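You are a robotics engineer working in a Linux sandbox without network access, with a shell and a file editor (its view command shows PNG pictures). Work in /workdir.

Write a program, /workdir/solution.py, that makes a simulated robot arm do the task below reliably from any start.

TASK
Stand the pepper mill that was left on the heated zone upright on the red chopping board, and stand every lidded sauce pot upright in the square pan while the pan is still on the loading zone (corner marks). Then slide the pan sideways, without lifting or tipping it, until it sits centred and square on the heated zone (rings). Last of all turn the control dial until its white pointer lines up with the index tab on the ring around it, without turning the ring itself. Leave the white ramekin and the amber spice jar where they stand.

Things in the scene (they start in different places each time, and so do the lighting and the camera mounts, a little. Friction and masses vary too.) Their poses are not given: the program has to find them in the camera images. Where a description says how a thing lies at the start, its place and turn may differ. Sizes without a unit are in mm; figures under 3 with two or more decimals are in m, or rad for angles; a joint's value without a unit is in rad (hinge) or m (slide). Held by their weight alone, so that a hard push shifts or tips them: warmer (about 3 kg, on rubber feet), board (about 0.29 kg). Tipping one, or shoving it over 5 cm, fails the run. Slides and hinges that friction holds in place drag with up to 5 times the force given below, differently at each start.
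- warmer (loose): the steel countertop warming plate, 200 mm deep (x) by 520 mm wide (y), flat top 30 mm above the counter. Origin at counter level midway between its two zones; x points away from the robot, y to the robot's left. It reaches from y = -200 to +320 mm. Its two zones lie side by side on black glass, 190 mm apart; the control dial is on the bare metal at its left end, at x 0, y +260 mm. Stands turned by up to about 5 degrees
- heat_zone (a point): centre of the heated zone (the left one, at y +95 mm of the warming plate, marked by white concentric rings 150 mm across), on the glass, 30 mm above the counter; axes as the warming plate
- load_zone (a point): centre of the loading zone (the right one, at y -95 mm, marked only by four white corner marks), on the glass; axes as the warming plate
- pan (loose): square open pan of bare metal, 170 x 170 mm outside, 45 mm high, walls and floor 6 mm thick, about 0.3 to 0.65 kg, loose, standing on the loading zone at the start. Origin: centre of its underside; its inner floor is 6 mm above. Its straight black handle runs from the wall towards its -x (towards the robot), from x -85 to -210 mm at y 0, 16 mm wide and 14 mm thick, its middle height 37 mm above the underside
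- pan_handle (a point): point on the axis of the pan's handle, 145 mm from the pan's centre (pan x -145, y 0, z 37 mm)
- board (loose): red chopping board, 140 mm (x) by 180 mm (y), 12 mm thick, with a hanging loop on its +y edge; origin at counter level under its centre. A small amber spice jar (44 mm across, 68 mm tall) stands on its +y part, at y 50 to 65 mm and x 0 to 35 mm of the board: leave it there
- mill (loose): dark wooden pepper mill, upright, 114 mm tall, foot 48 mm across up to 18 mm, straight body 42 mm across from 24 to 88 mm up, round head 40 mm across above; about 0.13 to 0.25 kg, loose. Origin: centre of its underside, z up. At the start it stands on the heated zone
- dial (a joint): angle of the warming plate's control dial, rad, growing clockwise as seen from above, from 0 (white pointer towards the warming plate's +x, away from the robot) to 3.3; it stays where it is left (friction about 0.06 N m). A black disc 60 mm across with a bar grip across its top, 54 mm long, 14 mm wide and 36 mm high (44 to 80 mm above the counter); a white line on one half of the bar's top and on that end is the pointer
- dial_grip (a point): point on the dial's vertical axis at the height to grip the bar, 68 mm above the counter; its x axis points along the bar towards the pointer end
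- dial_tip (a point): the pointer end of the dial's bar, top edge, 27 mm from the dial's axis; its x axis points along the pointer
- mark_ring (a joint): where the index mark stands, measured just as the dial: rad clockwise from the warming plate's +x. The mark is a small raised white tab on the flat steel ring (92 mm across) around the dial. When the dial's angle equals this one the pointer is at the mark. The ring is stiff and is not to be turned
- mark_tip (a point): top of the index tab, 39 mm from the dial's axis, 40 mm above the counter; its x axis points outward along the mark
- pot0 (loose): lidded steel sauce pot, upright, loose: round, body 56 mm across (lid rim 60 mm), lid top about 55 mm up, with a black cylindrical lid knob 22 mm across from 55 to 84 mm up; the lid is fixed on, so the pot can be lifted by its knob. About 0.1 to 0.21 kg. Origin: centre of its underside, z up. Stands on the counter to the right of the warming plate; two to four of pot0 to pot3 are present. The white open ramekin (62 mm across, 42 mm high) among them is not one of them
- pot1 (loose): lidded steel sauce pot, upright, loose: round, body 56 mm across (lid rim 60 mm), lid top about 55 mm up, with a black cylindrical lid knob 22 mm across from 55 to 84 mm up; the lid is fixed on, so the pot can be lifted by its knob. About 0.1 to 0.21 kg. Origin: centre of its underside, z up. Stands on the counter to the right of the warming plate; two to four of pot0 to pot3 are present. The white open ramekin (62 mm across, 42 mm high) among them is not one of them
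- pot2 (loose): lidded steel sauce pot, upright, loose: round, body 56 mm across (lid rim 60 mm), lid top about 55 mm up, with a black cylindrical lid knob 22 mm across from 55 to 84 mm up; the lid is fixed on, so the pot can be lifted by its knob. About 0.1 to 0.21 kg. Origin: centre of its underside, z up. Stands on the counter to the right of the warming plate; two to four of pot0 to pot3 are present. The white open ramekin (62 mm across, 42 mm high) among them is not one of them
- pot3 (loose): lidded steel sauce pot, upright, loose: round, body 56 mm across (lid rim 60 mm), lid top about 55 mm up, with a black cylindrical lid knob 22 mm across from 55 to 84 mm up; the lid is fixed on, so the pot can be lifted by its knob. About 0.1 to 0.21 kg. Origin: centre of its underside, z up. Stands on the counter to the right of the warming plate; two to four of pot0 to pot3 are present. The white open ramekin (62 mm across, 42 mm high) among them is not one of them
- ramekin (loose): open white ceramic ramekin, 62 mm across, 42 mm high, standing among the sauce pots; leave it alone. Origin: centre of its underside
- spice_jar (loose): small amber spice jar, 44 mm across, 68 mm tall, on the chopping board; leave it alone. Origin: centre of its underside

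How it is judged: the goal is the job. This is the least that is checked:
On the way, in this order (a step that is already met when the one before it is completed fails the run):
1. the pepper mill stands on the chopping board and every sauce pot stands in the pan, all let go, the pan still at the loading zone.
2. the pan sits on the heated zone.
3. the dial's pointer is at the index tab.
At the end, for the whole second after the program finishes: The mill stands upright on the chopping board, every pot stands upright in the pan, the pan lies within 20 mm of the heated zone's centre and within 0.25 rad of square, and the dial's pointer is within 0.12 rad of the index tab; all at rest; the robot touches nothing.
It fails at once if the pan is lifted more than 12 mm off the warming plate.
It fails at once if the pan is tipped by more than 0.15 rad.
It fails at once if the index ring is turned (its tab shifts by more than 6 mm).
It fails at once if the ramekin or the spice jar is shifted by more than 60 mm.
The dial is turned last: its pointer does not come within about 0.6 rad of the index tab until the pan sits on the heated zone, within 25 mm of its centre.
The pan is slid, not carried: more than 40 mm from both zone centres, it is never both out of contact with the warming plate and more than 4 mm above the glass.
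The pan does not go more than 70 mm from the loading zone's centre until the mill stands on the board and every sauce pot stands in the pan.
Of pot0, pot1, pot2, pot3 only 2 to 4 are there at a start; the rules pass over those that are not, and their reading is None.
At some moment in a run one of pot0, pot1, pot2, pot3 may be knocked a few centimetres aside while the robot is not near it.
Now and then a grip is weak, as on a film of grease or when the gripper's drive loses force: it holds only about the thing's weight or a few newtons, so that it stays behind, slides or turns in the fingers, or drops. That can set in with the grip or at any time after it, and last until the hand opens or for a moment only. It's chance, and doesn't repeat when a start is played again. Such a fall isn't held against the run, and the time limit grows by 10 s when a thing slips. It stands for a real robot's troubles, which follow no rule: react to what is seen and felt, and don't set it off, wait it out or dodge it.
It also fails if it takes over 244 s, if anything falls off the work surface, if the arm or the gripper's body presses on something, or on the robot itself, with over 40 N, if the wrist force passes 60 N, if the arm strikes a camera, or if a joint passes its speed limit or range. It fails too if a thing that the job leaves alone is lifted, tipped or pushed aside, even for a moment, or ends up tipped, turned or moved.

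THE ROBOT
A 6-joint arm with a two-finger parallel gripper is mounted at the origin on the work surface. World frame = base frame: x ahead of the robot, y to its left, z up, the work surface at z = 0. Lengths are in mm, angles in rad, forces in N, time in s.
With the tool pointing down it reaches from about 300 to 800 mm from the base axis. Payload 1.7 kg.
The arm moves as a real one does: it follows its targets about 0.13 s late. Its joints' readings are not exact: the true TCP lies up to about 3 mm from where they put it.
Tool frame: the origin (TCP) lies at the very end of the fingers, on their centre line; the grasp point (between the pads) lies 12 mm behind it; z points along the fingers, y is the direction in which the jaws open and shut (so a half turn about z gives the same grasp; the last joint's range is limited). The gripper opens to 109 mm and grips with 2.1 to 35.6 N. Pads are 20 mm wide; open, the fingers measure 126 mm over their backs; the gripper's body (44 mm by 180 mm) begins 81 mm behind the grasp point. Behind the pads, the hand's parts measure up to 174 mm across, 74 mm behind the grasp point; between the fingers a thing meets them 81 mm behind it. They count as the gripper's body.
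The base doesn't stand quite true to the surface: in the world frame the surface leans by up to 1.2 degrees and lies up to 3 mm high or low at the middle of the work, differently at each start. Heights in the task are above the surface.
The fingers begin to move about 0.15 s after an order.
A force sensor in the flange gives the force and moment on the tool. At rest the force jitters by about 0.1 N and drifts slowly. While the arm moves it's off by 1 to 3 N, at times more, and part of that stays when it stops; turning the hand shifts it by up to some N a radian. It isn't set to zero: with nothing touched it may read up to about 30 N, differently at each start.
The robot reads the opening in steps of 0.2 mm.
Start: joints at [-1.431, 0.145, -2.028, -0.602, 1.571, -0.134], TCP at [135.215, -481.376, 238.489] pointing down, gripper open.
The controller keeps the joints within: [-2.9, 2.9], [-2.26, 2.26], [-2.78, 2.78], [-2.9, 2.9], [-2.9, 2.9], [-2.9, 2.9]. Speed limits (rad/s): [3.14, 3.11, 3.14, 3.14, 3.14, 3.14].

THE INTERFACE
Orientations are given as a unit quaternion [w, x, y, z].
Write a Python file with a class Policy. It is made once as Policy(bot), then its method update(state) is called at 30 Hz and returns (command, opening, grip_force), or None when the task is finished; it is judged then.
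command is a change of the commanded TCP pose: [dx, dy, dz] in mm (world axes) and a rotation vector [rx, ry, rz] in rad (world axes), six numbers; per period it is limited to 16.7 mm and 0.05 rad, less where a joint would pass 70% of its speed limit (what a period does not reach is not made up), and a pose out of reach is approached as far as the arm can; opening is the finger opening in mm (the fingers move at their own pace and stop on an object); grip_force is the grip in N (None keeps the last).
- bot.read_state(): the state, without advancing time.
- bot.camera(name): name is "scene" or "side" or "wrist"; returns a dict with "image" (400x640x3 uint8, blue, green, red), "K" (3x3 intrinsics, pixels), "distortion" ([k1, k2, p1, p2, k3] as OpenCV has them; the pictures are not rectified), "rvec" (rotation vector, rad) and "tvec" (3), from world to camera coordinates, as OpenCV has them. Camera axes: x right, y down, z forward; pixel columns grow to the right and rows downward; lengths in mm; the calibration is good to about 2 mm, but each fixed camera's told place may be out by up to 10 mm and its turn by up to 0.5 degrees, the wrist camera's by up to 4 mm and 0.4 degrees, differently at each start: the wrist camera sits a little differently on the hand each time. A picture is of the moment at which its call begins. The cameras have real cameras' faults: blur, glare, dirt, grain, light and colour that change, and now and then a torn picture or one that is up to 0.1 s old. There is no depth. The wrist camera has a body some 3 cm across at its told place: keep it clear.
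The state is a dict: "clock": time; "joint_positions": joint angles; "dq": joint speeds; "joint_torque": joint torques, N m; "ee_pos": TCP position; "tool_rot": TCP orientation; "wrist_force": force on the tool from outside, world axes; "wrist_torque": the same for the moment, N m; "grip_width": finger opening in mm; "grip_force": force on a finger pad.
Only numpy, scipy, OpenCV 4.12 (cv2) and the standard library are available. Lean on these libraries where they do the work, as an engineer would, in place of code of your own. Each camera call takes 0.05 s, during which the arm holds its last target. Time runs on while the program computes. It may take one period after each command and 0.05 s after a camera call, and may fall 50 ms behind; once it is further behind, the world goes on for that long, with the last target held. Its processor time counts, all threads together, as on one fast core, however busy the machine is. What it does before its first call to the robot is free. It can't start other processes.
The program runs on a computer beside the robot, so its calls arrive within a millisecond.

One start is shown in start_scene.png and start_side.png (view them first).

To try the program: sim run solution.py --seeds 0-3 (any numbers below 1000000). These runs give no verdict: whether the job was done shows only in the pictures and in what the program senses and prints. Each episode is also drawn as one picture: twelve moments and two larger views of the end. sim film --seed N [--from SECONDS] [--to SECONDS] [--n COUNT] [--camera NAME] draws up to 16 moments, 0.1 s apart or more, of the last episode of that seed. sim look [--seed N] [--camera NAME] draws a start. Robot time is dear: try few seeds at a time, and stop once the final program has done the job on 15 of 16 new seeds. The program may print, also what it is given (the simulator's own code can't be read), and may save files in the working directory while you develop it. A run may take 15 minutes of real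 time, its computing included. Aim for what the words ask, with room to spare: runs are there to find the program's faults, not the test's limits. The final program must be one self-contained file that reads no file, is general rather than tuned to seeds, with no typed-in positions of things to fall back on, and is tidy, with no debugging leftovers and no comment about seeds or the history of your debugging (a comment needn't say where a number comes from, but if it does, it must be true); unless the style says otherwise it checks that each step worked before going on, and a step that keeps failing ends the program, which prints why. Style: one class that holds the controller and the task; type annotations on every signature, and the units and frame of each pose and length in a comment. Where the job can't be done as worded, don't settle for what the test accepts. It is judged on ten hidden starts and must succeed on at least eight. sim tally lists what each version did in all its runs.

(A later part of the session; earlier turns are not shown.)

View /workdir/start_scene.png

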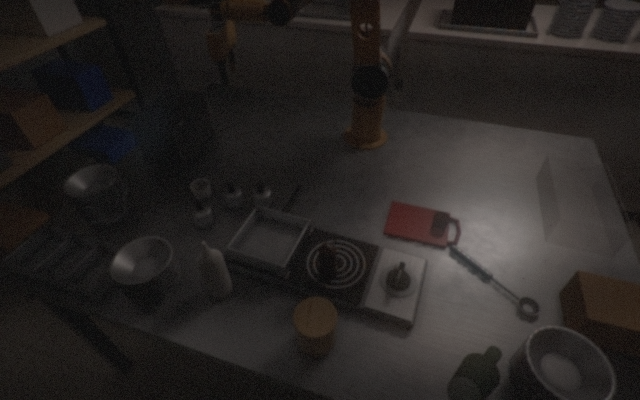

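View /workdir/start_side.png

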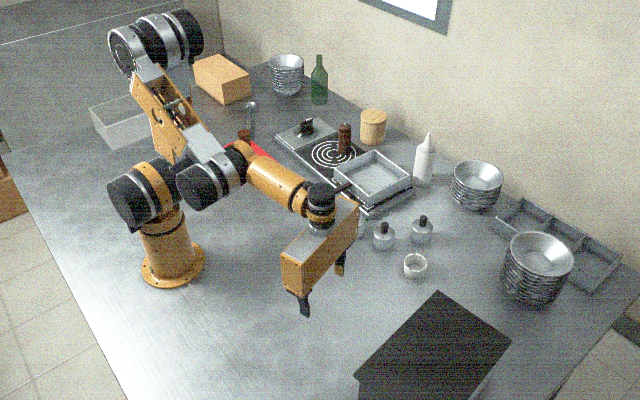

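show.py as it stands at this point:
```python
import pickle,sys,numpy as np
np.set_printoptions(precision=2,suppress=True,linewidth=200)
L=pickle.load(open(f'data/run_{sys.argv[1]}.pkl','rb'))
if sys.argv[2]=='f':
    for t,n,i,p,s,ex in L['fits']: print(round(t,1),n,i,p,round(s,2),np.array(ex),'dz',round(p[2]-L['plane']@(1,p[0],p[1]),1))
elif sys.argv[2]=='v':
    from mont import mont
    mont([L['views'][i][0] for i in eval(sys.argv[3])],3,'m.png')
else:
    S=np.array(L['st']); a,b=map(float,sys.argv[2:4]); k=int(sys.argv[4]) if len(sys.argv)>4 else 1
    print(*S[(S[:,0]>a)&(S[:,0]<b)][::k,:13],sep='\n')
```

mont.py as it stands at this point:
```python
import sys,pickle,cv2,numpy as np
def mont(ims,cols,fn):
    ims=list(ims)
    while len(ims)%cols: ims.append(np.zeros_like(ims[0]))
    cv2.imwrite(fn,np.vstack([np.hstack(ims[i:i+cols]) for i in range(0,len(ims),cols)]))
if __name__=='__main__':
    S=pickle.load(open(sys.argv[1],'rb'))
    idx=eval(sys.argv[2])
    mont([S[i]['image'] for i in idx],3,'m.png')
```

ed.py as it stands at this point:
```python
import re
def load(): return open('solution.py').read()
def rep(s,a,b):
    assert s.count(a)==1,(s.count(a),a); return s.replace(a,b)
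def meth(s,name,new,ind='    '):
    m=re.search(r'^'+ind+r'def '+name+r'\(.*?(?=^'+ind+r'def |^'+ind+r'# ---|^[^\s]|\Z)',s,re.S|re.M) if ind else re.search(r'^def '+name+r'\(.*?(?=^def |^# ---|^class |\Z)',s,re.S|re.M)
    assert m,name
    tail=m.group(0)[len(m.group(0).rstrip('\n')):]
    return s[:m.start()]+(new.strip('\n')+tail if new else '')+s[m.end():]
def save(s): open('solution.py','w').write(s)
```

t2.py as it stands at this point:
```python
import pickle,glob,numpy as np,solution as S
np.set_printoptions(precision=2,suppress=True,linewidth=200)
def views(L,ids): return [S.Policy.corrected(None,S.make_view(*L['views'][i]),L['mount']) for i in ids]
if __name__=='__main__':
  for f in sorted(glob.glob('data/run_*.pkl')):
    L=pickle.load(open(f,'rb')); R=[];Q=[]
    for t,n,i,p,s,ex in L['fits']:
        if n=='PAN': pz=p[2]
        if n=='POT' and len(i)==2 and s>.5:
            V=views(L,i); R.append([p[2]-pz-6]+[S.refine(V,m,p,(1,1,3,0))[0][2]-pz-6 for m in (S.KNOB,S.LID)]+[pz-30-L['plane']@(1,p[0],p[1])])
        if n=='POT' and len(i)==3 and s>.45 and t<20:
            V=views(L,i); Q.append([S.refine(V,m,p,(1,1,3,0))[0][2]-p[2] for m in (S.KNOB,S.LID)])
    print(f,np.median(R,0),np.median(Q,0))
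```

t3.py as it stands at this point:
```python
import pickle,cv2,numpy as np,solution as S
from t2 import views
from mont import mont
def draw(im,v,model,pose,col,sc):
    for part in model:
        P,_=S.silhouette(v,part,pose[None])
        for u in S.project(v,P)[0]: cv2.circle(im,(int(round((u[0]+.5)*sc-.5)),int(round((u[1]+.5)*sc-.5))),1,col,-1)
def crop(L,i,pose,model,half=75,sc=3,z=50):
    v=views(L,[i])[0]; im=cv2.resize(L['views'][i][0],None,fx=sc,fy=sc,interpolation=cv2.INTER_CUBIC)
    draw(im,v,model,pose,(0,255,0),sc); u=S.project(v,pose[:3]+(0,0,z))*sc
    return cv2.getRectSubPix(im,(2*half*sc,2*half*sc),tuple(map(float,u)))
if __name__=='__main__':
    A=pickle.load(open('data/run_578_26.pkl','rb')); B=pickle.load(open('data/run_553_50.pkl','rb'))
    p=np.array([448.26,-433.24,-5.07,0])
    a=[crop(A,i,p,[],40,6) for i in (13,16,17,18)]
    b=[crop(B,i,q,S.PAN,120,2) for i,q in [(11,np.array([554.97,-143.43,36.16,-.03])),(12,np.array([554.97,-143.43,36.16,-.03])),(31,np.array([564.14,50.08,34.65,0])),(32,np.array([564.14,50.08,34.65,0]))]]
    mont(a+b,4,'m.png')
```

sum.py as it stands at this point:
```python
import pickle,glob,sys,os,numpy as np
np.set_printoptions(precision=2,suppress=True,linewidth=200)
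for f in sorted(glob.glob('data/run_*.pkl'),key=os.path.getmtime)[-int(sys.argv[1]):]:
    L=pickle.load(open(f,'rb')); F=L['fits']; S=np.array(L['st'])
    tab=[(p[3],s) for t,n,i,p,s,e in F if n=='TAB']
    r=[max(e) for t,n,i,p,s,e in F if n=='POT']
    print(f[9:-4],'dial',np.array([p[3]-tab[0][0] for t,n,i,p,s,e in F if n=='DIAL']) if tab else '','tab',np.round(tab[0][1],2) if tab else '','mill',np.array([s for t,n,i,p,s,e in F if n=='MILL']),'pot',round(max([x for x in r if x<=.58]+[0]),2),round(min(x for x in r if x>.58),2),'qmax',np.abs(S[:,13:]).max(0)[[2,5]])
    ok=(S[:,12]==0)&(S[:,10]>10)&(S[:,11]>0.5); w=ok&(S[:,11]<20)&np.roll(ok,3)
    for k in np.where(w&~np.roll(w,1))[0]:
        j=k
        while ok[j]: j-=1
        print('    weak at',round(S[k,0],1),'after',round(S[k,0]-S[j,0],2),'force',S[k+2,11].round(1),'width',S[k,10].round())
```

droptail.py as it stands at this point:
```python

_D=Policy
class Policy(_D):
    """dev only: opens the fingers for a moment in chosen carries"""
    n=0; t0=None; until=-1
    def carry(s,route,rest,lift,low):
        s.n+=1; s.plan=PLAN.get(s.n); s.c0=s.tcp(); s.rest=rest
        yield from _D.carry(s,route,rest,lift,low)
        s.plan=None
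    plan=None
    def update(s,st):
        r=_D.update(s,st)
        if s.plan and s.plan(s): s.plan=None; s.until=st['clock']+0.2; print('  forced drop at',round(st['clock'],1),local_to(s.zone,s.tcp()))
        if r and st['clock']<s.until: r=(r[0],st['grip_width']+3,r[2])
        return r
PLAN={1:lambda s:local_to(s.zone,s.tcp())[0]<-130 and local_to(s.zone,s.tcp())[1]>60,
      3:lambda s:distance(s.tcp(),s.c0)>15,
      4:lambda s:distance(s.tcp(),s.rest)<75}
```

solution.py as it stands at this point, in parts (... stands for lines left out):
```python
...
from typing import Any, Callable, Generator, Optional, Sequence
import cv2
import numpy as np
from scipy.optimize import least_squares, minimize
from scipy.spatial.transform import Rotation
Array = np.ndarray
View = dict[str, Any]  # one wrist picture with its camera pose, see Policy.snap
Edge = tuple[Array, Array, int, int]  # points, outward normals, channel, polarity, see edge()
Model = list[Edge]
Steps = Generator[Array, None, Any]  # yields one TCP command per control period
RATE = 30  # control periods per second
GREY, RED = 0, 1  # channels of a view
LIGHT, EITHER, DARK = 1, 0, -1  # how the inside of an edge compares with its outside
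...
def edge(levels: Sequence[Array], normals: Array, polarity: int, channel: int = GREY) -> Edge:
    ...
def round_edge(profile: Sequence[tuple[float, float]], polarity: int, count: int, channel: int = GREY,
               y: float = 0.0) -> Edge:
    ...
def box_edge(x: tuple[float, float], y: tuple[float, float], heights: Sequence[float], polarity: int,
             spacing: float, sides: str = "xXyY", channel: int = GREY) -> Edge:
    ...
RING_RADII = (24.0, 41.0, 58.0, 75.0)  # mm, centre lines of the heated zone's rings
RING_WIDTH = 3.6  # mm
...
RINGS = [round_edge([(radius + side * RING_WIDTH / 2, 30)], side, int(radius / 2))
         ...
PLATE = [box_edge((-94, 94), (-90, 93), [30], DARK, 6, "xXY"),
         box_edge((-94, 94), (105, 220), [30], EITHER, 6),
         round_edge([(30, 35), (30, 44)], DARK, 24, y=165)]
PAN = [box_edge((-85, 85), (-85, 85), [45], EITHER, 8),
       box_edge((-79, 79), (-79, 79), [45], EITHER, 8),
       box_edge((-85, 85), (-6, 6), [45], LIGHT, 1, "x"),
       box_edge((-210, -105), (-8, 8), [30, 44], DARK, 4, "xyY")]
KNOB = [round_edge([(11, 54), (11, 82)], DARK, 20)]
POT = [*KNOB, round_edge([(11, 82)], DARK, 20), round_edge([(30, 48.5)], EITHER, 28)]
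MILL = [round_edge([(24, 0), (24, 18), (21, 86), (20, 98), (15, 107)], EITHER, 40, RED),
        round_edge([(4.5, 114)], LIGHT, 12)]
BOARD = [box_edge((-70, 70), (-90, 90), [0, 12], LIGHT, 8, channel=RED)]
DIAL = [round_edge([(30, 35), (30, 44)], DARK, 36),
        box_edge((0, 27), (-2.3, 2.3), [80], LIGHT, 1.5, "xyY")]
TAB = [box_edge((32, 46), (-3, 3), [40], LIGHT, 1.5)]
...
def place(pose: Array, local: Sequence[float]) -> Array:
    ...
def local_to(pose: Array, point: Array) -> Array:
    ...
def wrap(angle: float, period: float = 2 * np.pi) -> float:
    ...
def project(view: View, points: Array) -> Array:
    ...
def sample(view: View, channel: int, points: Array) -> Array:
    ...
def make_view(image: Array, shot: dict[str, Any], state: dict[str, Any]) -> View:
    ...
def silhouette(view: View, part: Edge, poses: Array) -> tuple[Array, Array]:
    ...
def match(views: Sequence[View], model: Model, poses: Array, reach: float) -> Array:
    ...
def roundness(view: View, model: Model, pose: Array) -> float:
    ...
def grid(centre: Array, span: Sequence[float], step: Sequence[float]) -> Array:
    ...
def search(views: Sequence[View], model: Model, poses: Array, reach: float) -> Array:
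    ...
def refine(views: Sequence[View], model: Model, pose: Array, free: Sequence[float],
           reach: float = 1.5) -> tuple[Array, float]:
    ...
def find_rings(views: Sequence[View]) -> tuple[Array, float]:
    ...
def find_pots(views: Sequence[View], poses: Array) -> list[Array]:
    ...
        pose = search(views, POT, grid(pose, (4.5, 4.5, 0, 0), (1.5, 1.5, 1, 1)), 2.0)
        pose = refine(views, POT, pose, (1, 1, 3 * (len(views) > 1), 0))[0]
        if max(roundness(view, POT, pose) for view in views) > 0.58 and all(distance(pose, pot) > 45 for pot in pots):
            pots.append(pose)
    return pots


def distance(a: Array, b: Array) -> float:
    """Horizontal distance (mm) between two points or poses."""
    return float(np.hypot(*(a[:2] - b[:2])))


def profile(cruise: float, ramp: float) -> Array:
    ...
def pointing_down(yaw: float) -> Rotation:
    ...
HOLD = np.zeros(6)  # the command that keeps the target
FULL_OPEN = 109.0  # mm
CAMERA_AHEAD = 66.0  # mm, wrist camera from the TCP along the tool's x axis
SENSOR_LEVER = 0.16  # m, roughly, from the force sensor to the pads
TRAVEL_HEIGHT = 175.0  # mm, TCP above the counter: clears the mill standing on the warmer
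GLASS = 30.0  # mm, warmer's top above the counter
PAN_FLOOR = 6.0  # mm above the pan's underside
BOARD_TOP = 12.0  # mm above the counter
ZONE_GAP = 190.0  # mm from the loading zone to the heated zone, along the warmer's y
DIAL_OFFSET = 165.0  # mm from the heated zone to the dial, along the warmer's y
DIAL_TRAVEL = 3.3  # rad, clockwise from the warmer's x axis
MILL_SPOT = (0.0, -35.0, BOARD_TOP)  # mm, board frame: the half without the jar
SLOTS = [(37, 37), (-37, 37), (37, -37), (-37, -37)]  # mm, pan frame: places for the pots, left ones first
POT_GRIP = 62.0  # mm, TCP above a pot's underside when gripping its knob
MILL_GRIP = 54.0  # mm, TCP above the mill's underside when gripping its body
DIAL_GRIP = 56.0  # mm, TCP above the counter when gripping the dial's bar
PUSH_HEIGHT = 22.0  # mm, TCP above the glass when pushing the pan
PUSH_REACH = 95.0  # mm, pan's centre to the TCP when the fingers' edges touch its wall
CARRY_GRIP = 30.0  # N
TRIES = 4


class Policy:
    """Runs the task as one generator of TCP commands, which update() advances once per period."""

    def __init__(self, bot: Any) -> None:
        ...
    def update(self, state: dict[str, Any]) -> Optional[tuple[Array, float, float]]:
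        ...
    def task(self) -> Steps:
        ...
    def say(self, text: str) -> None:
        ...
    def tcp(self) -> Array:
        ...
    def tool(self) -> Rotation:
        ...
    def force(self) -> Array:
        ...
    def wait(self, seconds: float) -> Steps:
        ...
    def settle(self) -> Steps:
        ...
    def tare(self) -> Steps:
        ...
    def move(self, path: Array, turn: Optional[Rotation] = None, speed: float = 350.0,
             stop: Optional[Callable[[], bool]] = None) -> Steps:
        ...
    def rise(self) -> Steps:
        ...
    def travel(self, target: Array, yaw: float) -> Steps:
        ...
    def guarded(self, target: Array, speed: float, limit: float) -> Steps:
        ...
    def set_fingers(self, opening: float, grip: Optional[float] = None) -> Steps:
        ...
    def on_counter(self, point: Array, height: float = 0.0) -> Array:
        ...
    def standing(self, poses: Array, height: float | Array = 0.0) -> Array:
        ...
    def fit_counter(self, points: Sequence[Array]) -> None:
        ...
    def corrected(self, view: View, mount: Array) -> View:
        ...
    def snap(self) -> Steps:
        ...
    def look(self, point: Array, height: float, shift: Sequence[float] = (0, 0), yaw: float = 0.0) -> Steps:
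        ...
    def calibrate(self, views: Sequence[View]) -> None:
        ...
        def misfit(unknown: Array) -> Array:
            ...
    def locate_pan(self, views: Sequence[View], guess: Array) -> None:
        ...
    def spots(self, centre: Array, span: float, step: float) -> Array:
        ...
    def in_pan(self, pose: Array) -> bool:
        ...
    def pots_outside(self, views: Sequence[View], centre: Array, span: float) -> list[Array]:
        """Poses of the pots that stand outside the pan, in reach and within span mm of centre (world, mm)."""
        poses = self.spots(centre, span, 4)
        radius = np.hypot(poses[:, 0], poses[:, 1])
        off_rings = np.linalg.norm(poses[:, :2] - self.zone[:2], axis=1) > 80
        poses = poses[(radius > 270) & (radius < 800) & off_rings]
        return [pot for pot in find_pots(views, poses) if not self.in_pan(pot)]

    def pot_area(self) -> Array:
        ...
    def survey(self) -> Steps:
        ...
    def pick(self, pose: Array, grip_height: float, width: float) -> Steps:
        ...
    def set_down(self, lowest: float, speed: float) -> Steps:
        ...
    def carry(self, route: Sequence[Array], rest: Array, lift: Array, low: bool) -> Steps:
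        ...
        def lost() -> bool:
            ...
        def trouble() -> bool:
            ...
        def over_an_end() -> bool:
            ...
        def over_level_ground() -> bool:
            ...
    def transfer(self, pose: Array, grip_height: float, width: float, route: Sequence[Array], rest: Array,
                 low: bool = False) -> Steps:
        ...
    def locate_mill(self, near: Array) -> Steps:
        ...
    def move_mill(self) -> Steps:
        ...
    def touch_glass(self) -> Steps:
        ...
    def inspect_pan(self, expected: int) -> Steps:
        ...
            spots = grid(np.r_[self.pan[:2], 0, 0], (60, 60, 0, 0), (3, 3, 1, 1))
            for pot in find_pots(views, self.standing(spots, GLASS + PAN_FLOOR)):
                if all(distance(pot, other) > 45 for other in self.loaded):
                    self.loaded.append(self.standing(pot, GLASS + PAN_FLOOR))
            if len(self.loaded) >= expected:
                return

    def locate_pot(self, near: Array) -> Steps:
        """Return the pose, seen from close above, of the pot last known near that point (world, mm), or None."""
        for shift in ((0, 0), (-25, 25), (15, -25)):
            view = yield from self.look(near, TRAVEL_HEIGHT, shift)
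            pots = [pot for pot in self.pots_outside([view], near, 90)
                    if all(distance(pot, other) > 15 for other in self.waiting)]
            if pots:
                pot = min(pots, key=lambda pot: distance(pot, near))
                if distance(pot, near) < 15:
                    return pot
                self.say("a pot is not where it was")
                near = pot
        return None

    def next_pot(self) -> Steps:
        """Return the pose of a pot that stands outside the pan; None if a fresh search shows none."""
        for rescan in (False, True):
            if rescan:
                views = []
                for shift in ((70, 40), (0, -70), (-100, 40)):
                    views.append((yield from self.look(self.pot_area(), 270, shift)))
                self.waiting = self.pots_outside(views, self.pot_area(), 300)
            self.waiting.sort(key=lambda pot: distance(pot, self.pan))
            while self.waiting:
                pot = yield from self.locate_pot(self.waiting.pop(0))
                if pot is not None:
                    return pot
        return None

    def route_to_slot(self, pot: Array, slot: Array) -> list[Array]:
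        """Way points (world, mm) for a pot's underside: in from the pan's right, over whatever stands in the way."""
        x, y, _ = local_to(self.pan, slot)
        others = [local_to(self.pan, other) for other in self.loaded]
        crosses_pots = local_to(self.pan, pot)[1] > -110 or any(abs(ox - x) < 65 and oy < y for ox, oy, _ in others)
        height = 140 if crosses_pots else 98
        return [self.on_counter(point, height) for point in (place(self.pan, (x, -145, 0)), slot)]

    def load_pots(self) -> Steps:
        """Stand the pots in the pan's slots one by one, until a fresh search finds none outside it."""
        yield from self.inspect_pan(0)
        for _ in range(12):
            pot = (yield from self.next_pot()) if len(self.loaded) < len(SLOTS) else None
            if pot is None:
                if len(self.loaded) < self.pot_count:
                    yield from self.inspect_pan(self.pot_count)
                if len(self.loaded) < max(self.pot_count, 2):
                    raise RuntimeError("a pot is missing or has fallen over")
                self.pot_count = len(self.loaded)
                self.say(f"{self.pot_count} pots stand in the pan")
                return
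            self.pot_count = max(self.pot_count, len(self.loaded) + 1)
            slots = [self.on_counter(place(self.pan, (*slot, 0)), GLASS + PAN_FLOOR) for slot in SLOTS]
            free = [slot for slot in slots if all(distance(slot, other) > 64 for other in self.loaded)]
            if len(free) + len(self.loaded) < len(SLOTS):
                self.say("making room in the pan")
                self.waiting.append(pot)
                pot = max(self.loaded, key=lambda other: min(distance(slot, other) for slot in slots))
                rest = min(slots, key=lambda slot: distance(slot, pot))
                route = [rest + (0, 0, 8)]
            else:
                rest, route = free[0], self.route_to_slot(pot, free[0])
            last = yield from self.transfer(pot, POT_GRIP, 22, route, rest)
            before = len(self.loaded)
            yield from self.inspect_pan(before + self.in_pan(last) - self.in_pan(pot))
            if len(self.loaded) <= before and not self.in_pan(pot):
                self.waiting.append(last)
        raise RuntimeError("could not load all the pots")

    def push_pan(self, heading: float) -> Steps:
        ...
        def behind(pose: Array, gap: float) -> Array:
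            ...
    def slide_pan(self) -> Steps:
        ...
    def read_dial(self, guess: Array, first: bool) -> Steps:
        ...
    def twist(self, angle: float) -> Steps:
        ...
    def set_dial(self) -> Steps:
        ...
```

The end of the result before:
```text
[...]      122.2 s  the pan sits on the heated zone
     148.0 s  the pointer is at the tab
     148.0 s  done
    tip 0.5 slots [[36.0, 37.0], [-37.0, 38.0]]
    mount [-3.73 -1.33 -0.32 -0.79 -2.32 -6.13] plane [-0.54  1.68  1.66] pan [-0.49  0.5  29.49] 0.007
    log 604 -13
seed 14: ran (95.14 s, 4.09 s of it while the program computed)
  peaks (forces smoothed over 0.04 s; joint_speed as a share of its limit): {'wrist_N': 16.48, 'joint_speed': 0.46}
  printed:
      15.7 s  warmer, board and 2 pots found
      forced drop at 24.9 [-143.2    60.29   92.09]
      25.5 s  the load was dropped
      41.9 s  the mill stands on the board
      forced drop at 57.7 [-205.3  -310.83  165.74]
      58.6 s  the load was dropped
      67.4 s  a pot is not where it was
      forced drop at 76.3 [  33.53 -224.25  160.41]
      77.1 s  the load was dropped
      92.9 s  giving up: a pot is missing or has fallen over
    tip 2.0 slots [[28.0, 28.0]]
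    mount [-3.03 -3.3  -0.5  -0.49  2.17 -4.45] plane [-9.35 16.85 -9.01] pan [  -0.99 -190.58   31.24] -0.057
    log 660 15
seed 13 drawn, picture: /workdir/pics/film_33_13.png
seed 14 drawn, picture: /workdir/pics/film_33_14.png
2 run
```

```bash
cd /workdir; sim film --seed 14 --from 75.9 --to 78 --n 8 --camera wrist; python3 show.py 660_15 f | grep -v -E "RINGS|PAN" | tail -32; python3 - <<'E'
import pickle
from mont import mont
L=pickle.load(open('/workdir/data/run_660_15.pkl','rb'))
mont([v[0] for v in L['views'][-15:]],3,'m.png')
E
```

View /workdir/m.png

```text
picture: /workdir/pics/part_0_14.png
67.4 POT [20] [ 378.17 -398.47    0.48    0.  ] 0.22 [0.13] dz -0.1
67.4 POT [20] [ 367.45 -332.62   -0.16    0.  ] 0.11 [-0.12] dz 0.0
68.4 POT [21] [ 407.22 -393.63    1.04    0.  ] 0.55 [0.75] dz -0.0
68.4 POT [21] [ 351.94 -302.48   -0.59    0.  ] 0.35 [0.3] dz 0.1
68.4 POT [21] [ 383.87 -366.9     0.39    0.  ] 0.28 [0.23] dz -0.0
80.7 POT [22, 23] [ 698.44 -147.11   38.      0.  ] 0.61 [0.79 0.79] dz 34.3
80.7 POT [22, 23] [ 731.51 -153.55   36.42    0.  ] 0.35 [-0.07 -0.08] dz 32.1
80.7 POT [22, 23] [ 733.75 -115.63   24.97    0.  ] 0.48 [0.22 0.23] dz 20.9
80.7 POT [22, 23] [ 733.04 -191.76   31.33    0.  ] 0.33 [0.03 0.03] dz 26.6
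80.7 POT [22, 23] [ 740.26 -243.59   -1.5     0.  ] 0.41 [0.19 0.13] dz -6.8
80.7 POT [22, 23] [ 669.47 -140.72   52.17    0.  ] 0.25 [0.03 0.21] dz 49.0
85.9 POT [24, 25, 26] [ 698.54 -146.36   38.54    0.  ] 0.52 [0.71 0.25 0.  ] dz 34.8
85.9 POT [24, 25, 26] [ 727.51 -251.5    41.56    0.  ] 0.36 [0.15 0.   0.  ] dz 36.4
85.9 POT [24, 25, 26] [ 720.83 -219.28   59.85    0.  ] 0.31 [-0.03 -0.01  0.  ] dz 55.1
85.9 POT [24, 25, 26] [ 368.68 -570.79    4.22    0.  ] 0.16 [0.   0.   0.04] dz 2.2
85.9 POT [24, 25, 26] [ 735.79 -299.27    4.84    0.  ] 0.33 [ 0.12 -0.01  0.  ] dz -0.9
85.9 POT [24, 25, 26] [ 763.7  -149.94   33.46    0.  ] 0.25 [0.19 0.   0.  ] dz 28.6
85.9 POT [24, 25, 26] [ 470.64 -177.05  -10.59    0.  ] 0.31 [0.32 0.14 0.24] dz -10.8
85.9 POT [24, 25, 26] [ 360.56 -308.91   -1.32    0.  ] 0.25 [0.   0.22 0.11] dz -0.8
85.9 POT [24, 25, 26] [ 575.37 -375.91    0.35    0.  ] 0.27 [0.18 0.17 0.19] dz -3.4
85.9 POT [24, 25, 26] [ 615.1  -378.24    3.46    0.  ] 0.23 [0.04 0.12 0.04] dz -1.0
85.9 POT [24, 25, 26] [ 575.25 -241.89    2.07    0.  ] 0.27 [ 0.13  0.   -0.07] dz -0.4
85.9 POT [24, 25, 26] [ 300.88 -549.53    2.25    0.  ] 0.2 [0.   0.   0.06] dz 1.6
89.8 POT [27, 28] [ 698.36 -147.06   37.62    0.  ] 0.61 [0.84 0.73] dz 33.9
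89.8 POT [27, 28] [ 730.45 -164.     42.09    0.  ] 0.35 [-0.05  0.01] dz 37.7
89.8 POT [27, 28] [ 733.59 -115.63   24.83    0.  ] 0.48 [0.18 0.22] dz 20.8
89.8 POT [27, 28] [ 731.52 -192.17   38.88    0.  ] 0.33 [0.   0.02] dz 34.2
89.8 POT [27, 28] [ 730.2  -226.04   42.7     0.  ] 0.36 [0.17 0.  ] dz 37.7
89.8 POT [27, 28] [ 614.25 -237.86   35.52    0.  ] 0.31 [0.07 0.12] dz 32.4
89.8 POT [27, 28] [ 667.14 -140.17   49.49    0.  ] 0.25 [0.15 0.23] dz 46.3
92.9 POT [29, 30] [ 698.4  -146.83   37.99    0.  ] 0.57 [0.7  0.72] dz 34.2
92.9 POT [29, 30] [ 726.93 -141.69   41.14    0.  ] 0.3 [-0.05  0.03] dz 37.0
```

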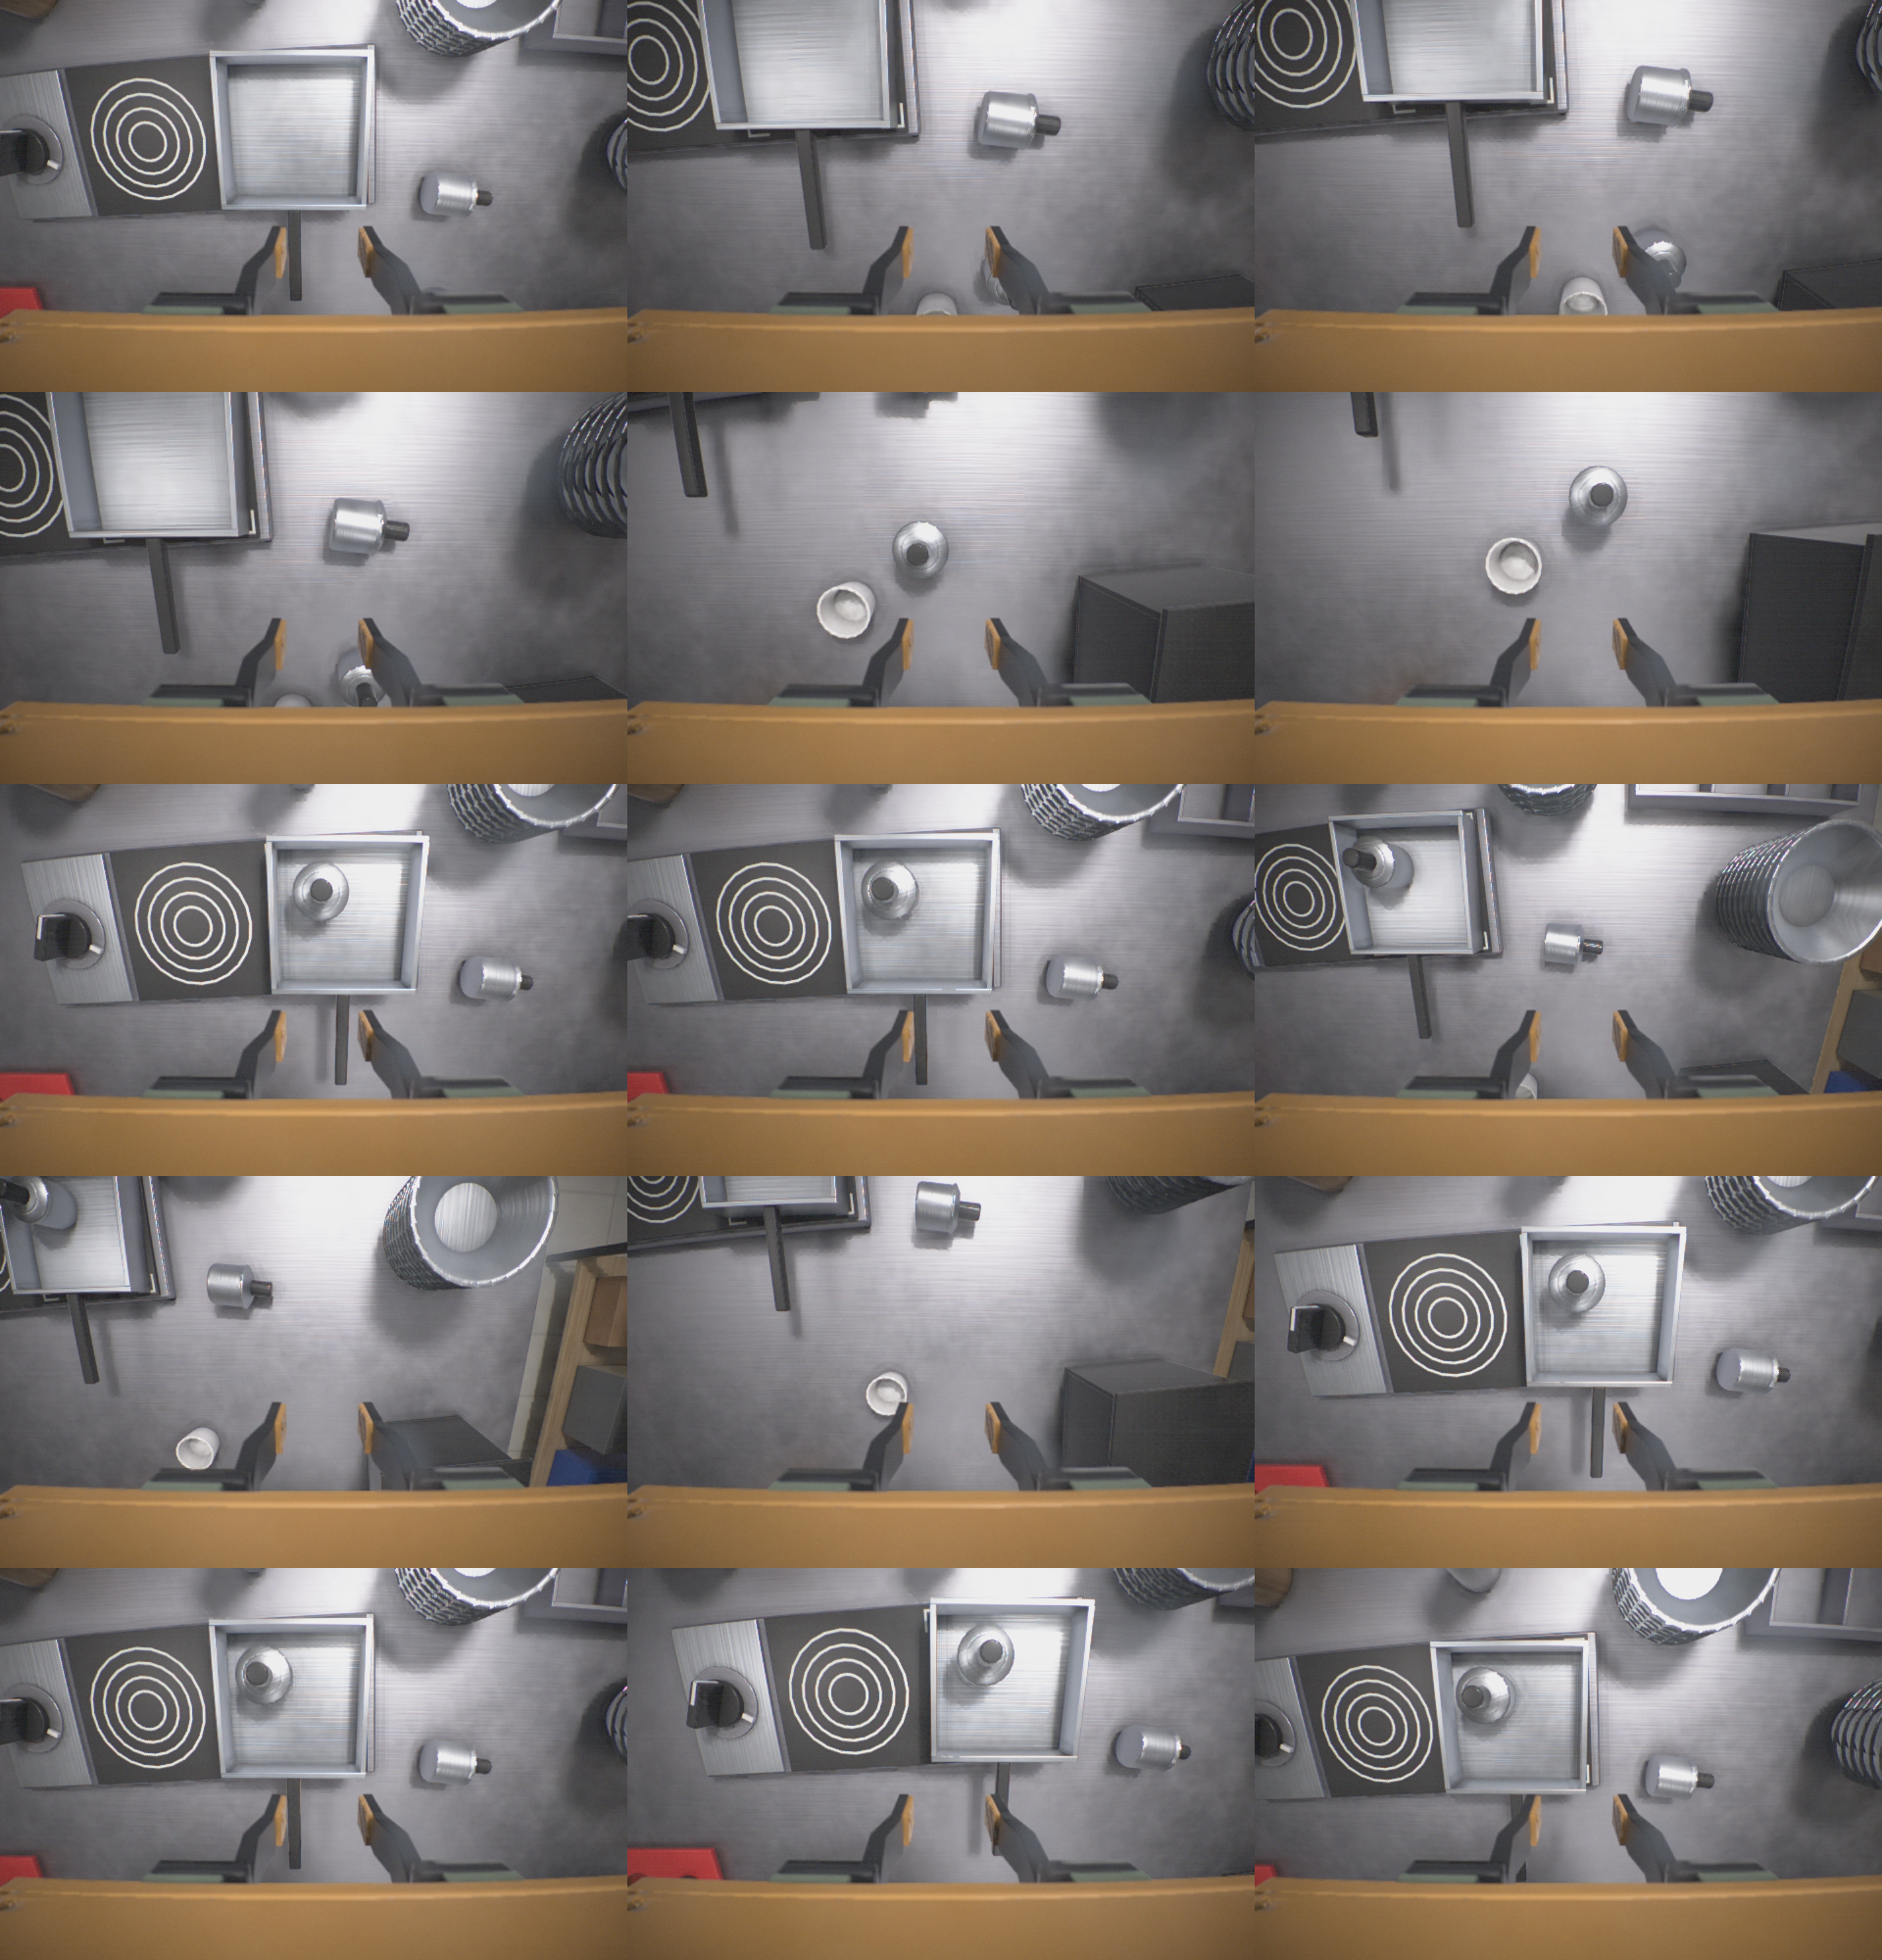

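```bash
cd /workdir; cp data/run_660_15.pkl data/fallen.pk; python3 - <<'E'
from ed import *
s=load()
s=rep(s,"MILL = [","""# A pot on its side: origin on the surface under the middle of its knob, x axis from its underside to the knob.
BLOB = [round_edge([(13, 29)], DARK, 12)]
FALLEN = [box_edge((-11, 14), (-11, 11), [29], DARK, 2, "yY"),
          box_edge((-11, 14), (-9, 9), [20, 38], DARK, 2, "X"),
          box_edge((-66, -26), (-28, 28), [29], EITHER, 3, "yY"),
          box_edge((-70, -26), (-18, 18), [8, 50], EITHER, 3, "x")]
MILL = [""")
s=rep(s,"def distance(",'''def find_fallen_pot(views: Sequence[View], poses: Array) -> Optional[Array]:
    """Pose of a pot that lies on its side with its knob near one of the given poses, or None."""
    scores = match(views, BLOB, poses, 6.0)
    for _ in range(10):
        pose = poses[scores.argmax()]
        scores[np.linalg.norm(poses[:, :2] - pose[:2], axis=1) < 25] = -1
        pose = search(views, FALLEN, grid(pose, (9, 9, 0, np.pi), (3, 3, 1, 0.12)), 3.0)
        pose = refine(views, FALLEN, pose, (1.5, 1.5, 0, 0.05))[0]
        if sorted(roundness(view, FALLEN, pose) for view in views)[-2] > 0.5:
            return pose
    return None


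def distance(''')
s=s.replace("roundness","alignment")
save(s)
E
sed -i 's/roundness/alignment/g; s/'"'TAB')}/'TAB','FALLEN')}/" devtail.py
cat > t6.py <<'E'
import pickle,glob,time,cv2,numpy as np,solution as S
from t2 import views
from t3 import crop
from mont import mont
al=S.alignment; log=[]
def a(v,m,p): r=al(v,m,p); log.append(r); return r
S.alignment=a
def go(f,ids,c,span):
    L=pickle.load(open(f,'rb')); P=object.__new__(S.Policy); P.zone,P.pan,P.board,P.plane=L['zone'],L['pan'],L['board'],L['plane']
    V=views(L,ids); log.clear(); t=time.time(); p=S.find_fallen_pot(V,P.spots(V[0]['eye'] if c is None else np.array(c),span,4))
    print(f,ids,p,np.sort(np.reshape(log,(-1,len(V))),1)[:,-2],round(time.time()-t,2)); return L,p
L,p=go('data/fallen.pk',[17,18,19],None,130); go('data/fallen.pk',[24,25,26],(550,-430),300)
mont([crop(L,i,p,S.FALLEN,70,4,30) for i in (17,18,19)],3,'m.png')
for f in glob.glob('data/run_*')[:8]:
    if '660_15' not in f: go(f,[0,1,2],(450,-330),250)
E
python3 t6.py
```

View /workdir/m.png

```text
data/fallen.pk [17, 18, 19] [ 589.76 -422.87    4.41   -1.67] [0.8] 0.07
data/fallen.pk [24, 25, 26] [ 579.44 -421.55    4.     -1.62] [0.   0.02 0.   0.08 0.66] 0.4
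data/run_558_0.pkl [0, 1, 2] None [ 0.    0.16  0.3   0.17  0.12  0.26  0.23  0.16 -0.02  0.09] 0.67
data/run_638_3.pkl [0, 1, 2] None [0.2  0.   0.34 0.06 0.25 0.27 0.17 0.12 0.07 0.04] 0.68
data/run_604_-13.pkl [0, 1, 2] None [0.24 0.12 0.04 0.28 0.06 0.18 0.16 0.23 0.13 0.18] 0.67
data/run_553_50.pkl [0, 1, 2] None [ 0.25  0.33  0.01  0.1   0.17  0.34 -0.05  0.22  0.11  0.18] 0.67
data/run_596_72.pkl [0, 1, 2] None [0.29 0.38 0.04 0.05 0.12 0.2  0.22 0.16 0.36 0.27] 0.65
data/run_588_53.pkl [0, 1, 2] None [-0.03  0.16  0.18  0.13  0.    0.24  0.14  0.05  0.    0.06] 0.66
data/run_588_155.pkl [0, 1, 2] None [0.21 0.28 0.44 0.3  0.43 0.33 0.1  0.12 0.13 0.11] 0.71
```

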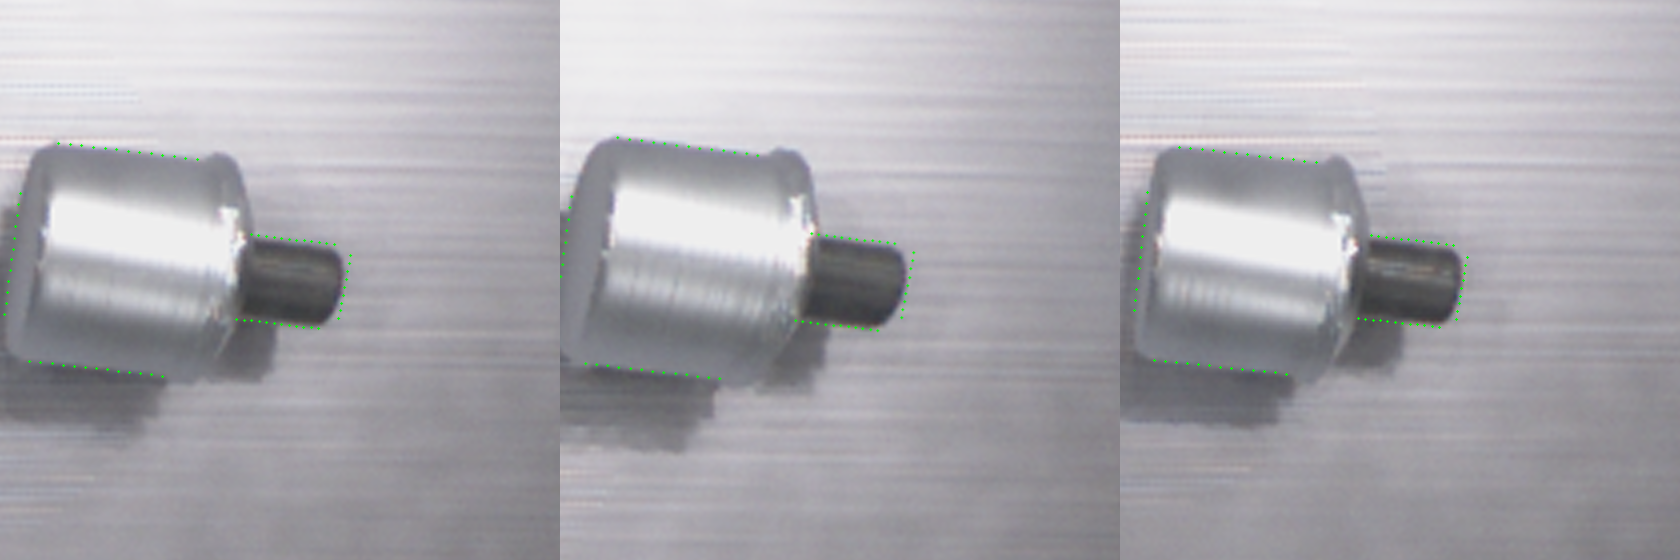

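```bash
cd /workdir; python3 - <<'E'
from ed import *
s=load()
s=rep(s,"for view in views)[-2] > 0.5:","for view in views)[-2] > 0.55:")
s=meth(s,'locate_pot','''
    def right_pot(self, near: Array) -> Steps:
        """Stand up a pot that lies with its knob near that point (world, mm); return where it should now stand.

        The knob is gripped lightly with the hand leaning one way and set down with the hand leaning the other
        way. That, and the pot's own weight, bring it so near upright that it settles on its base.
        """
        self.say("a pot has fallen over")
        views = []
        for shift in ((0, 20), (0, -20)):
            views.append((yield from self.look(near, TRAVEL_HEIGHT, shift)))
        pot = find_fallen_pot(views, self.spots(near, 60, 4))
        if pot is None:
            return near
        along, up = np.array([np.cos(pot[3]), np.sin(pot[3]), 0]), np.array([0, 0, 1])
        easy = np.arctan2(pot[1], pot[0]) / 2  # a yaw near the middle of the last joint's range
        yaw = easy + wrap(pot[3] + np.pi - easy)  # puts the camera on the upper side of the leaning hand
        if abs(yaw - easy) > 2.2:
            yaw = easy + wrap(pot[3] - easy)
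        lean = Rotation.from_rotvec(RIGHTING_LEAN * np.cross(up, along))
        grasp = place(pot, (4, 0, 29)) - lean.apply(12 * up)
        self.opening = 56.0
        yield from self.travel(self.on_counter(grasp + lean.apply(100 * up), TRAVEL_HEIGHT), yaw)
        yield from self.move(grasp + lean.apply(100 * up), lean * pointing_down(yaw), 150)
        back = lean.apply(70 * up)
        if (yield from self.guarded(grasp, 50, 5.0)):
            yield from self.set_fingers(0.0, 8.0)
            yield from self.move(np.r_[grasp[:2], pot[2] + 80], speed=60)
            yield from self.move(place(pot, (-25, 0, 80)), lean.inv() * pointing_down(yaw), 15)
            yield from self.set_down(pot[2] + 60, 15)
            yield from self.set_fingers(60.0)
            back = lean.inv().apply(70 * up)
        yield from self.move(self.tcp() + back, speed=80)
        yield from self.rise()
        return place(pot, (-40, 0, 0))

    def recover_pot(self, views: Sequence[View], centre: Array, span: float) -> Steps:
        """If a pot is unaccounted for, right any that the views show lying within span mm of centre (world, mm)."""
        if len(self.loaded) + len(self.waiting) >= self.pot_count:
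            return False
        fallen = find_fallen_pot(views, self.spots(centre, span, 4))
        if fallen is None:
            return False
        spot = yield from self.right_pot(fallen)
        before = len(self.loaded)
        if self.in_pan(spot):
            yield from self.inspect_pan(before + 1)
        if len(self.loaded) <= before:
            self.waiting.append(spot)
        return True

    def locate_pot(self, near: Array) -> Steps:
        """Return the pose, seen from close above, of the pot last known near that point (world, mm), or None."""
        views = []
        for shift in ((0, 0), (-25, 25), (15, -25)):
            views.append((yield from self.look(near, TRAVEL_HEIGHT, shift)))
            pots = [pot for pot in self.pots_outside(views[-1:], near, 90)
                    if all(distance(pot, other) > 15 for other in self.waiting)]
            if pots:
                pot = min(pots, key=lambda pot: distance(pot, near))
                if distance(pot, near) < 15:
                    return pot
                self.say("a pot is not where it was")
                near = pot
        yield from self.recover_pot(views, near, 130)
        return None
''')
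s=meth(s,'next_pot','''
    def next_pot(self) -> Steps:
        """Return the pose of a pot that stands outside the pan; None if a fresh search shows none."""
        searched = False
        for _ in range(7):
            if not self.waiting:
                if searched or len(self.loaded) == len(SLOTS):
                    return None
                views = []
                for shift in ((70, 40), (0, -70), (-100, 40)):
                    views.append((yield from self.look(self.pot_area(), 270, shift)))
                self.waiting = self.pots_outside(views, self.pot_area(), 300)
                yield from self.recover_pot(views, self.pot_area(), 300)
                searched = True
                continue
            self.waiting.sort(key=lambda pot: distance(pot, self.pan))
            pot = yield from self.locate_pot(self.waiting.pop(0))
            if pot is not None:
                return pot
        return None
''')
s=rep(s,"pot = (yield from self.next_pot()) if len(self.loaded) < len(SLOTS) else None","pot = (yield from self.next_pot()) if len(self.loaded) < len(SLOTS) else None")
s=rep(s,'"a pot is missing or has fallen over"','"a pot is missing or could not be stood up"')
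s=rep(s,"CARRY_GRIP = ","RIGHTING_LEAN = 0.58  # rad, the hand's lean to either side when standing a pot up\nCARRY_GRIP = ")
s=rep(s,'''within span mm of centre (world, mm)."""
        if len(self.loaded) + len(self.waiting) >= self.pot_count:
            return False''','''within span mm of centre (world, mm)."""
        if len(self.loaded) + len(self.waiting) >= self.pot_count:
            return''')
s=rep(s,"""        if fallen is None:
            return False""","""        if fallen is None:
            return""")
s=rep(s,"""            self.waiting.append(spot)
        return True""","""            self.waiting.append(spot)""")
save(s)
t=open('droptail.py').read()
t=t[:t.index('PLAN={')]+"PLAN={}\n"
t=t.replace("s.n+=1; s.plan=PLAN.get(s.n);","s.n+=(not low); s.plan=None if low else PLAN.get(s.n);")
t+="PLAN={1:lambda s:distance(s.tcp(),s.c0)>15, 2:lambda s:distance(s.tcp(),s.rest)<150, 3:lambda s:distance(s.tcp(),s.rest)<125}\n"
open('droptail.py','w').write(t)
E
cat solution.py devtail.py droptail.py > drop.py; sim run drop.py --seeds 14-15
```

```text
seed 14: ran (188.5 s, 6.35 s of it while the program computed)
  peaks (forces smoothed over 0.04 s; joint_speed as a share of its limit): {'wrist_N': 15.77, 'joint_speed': 0.49}
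  printed:
      15.7 s  warmer, board and 2 pots found
      32.7 s  the mill stands on the board
      48.3 s  the load was dropped
      forced drop at 61.1 [  28.89 -298.94  160.76]
      62.0 s  the load was dropped
      73.6 s  a pot has fallen over
      95.7 s  a pot is not where it was
      96.8 s  making room in the pan
      forced drop at 102.1 [  10.49 -190.89   98.58]
     102.6 s  the grip is weak: setting the load down
     110.2 s  making room in the pan
     144.8 s  2 pots stand in the pan
     161.5 s  the pan sits on the heated zone
     187.1 s  the pointer is at the tab
     187.1 s  done
    tip 2.0 slots [[37.0, 37.0], [38.0, -35.0]]
    mount [-3.03 -3.3  -0.5  -0.49  2.17 -4.45] plane [-9.35 16.85 -9.01] pan [-0.37  0.   29.35] 0.004
    log 660 15
seed 15: ran (116.75 s, 4.22 s of it while the program computed)
  peaks (forces smoothed over 0.04 s; joint_speed as a share of its limit): {'wrist_N': 15.38, 'joint_speed': 0.45}
  printed:
      16.4 s  warmer, board and 2 pots found
      25.4 s  the grip is weak: setting the load down
      43.2 s  the mill stands on the board
      forced drop at 59.6 [ -61.7  -446.13  154.89]
      60.5 s  the load was dropped
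      69.6 s  a pot is not where it was
      forced drop at 76.8 [  31.76 -300.94  152.91]
      77.7 s  the load was dropped
      89.8 s  a pot has fallen over
     114.2 s  giving up: a pot is missing or could not be stood up
    tip 0.8 slots [[20.0, -13.0]]
    mount [ 0.71 -1.42 -0.31  3.27  4.27 -3.73] plane [-4.34  6.78 10.88] pan [  -0.27 -188.05   27.28] -0.039
    log 578 26
seed 14 drawn, picture: /workdir/pics/film_35_14.png
seed 15 drawn, picture: /workdir/pics/film_35_15.png
2 run
```

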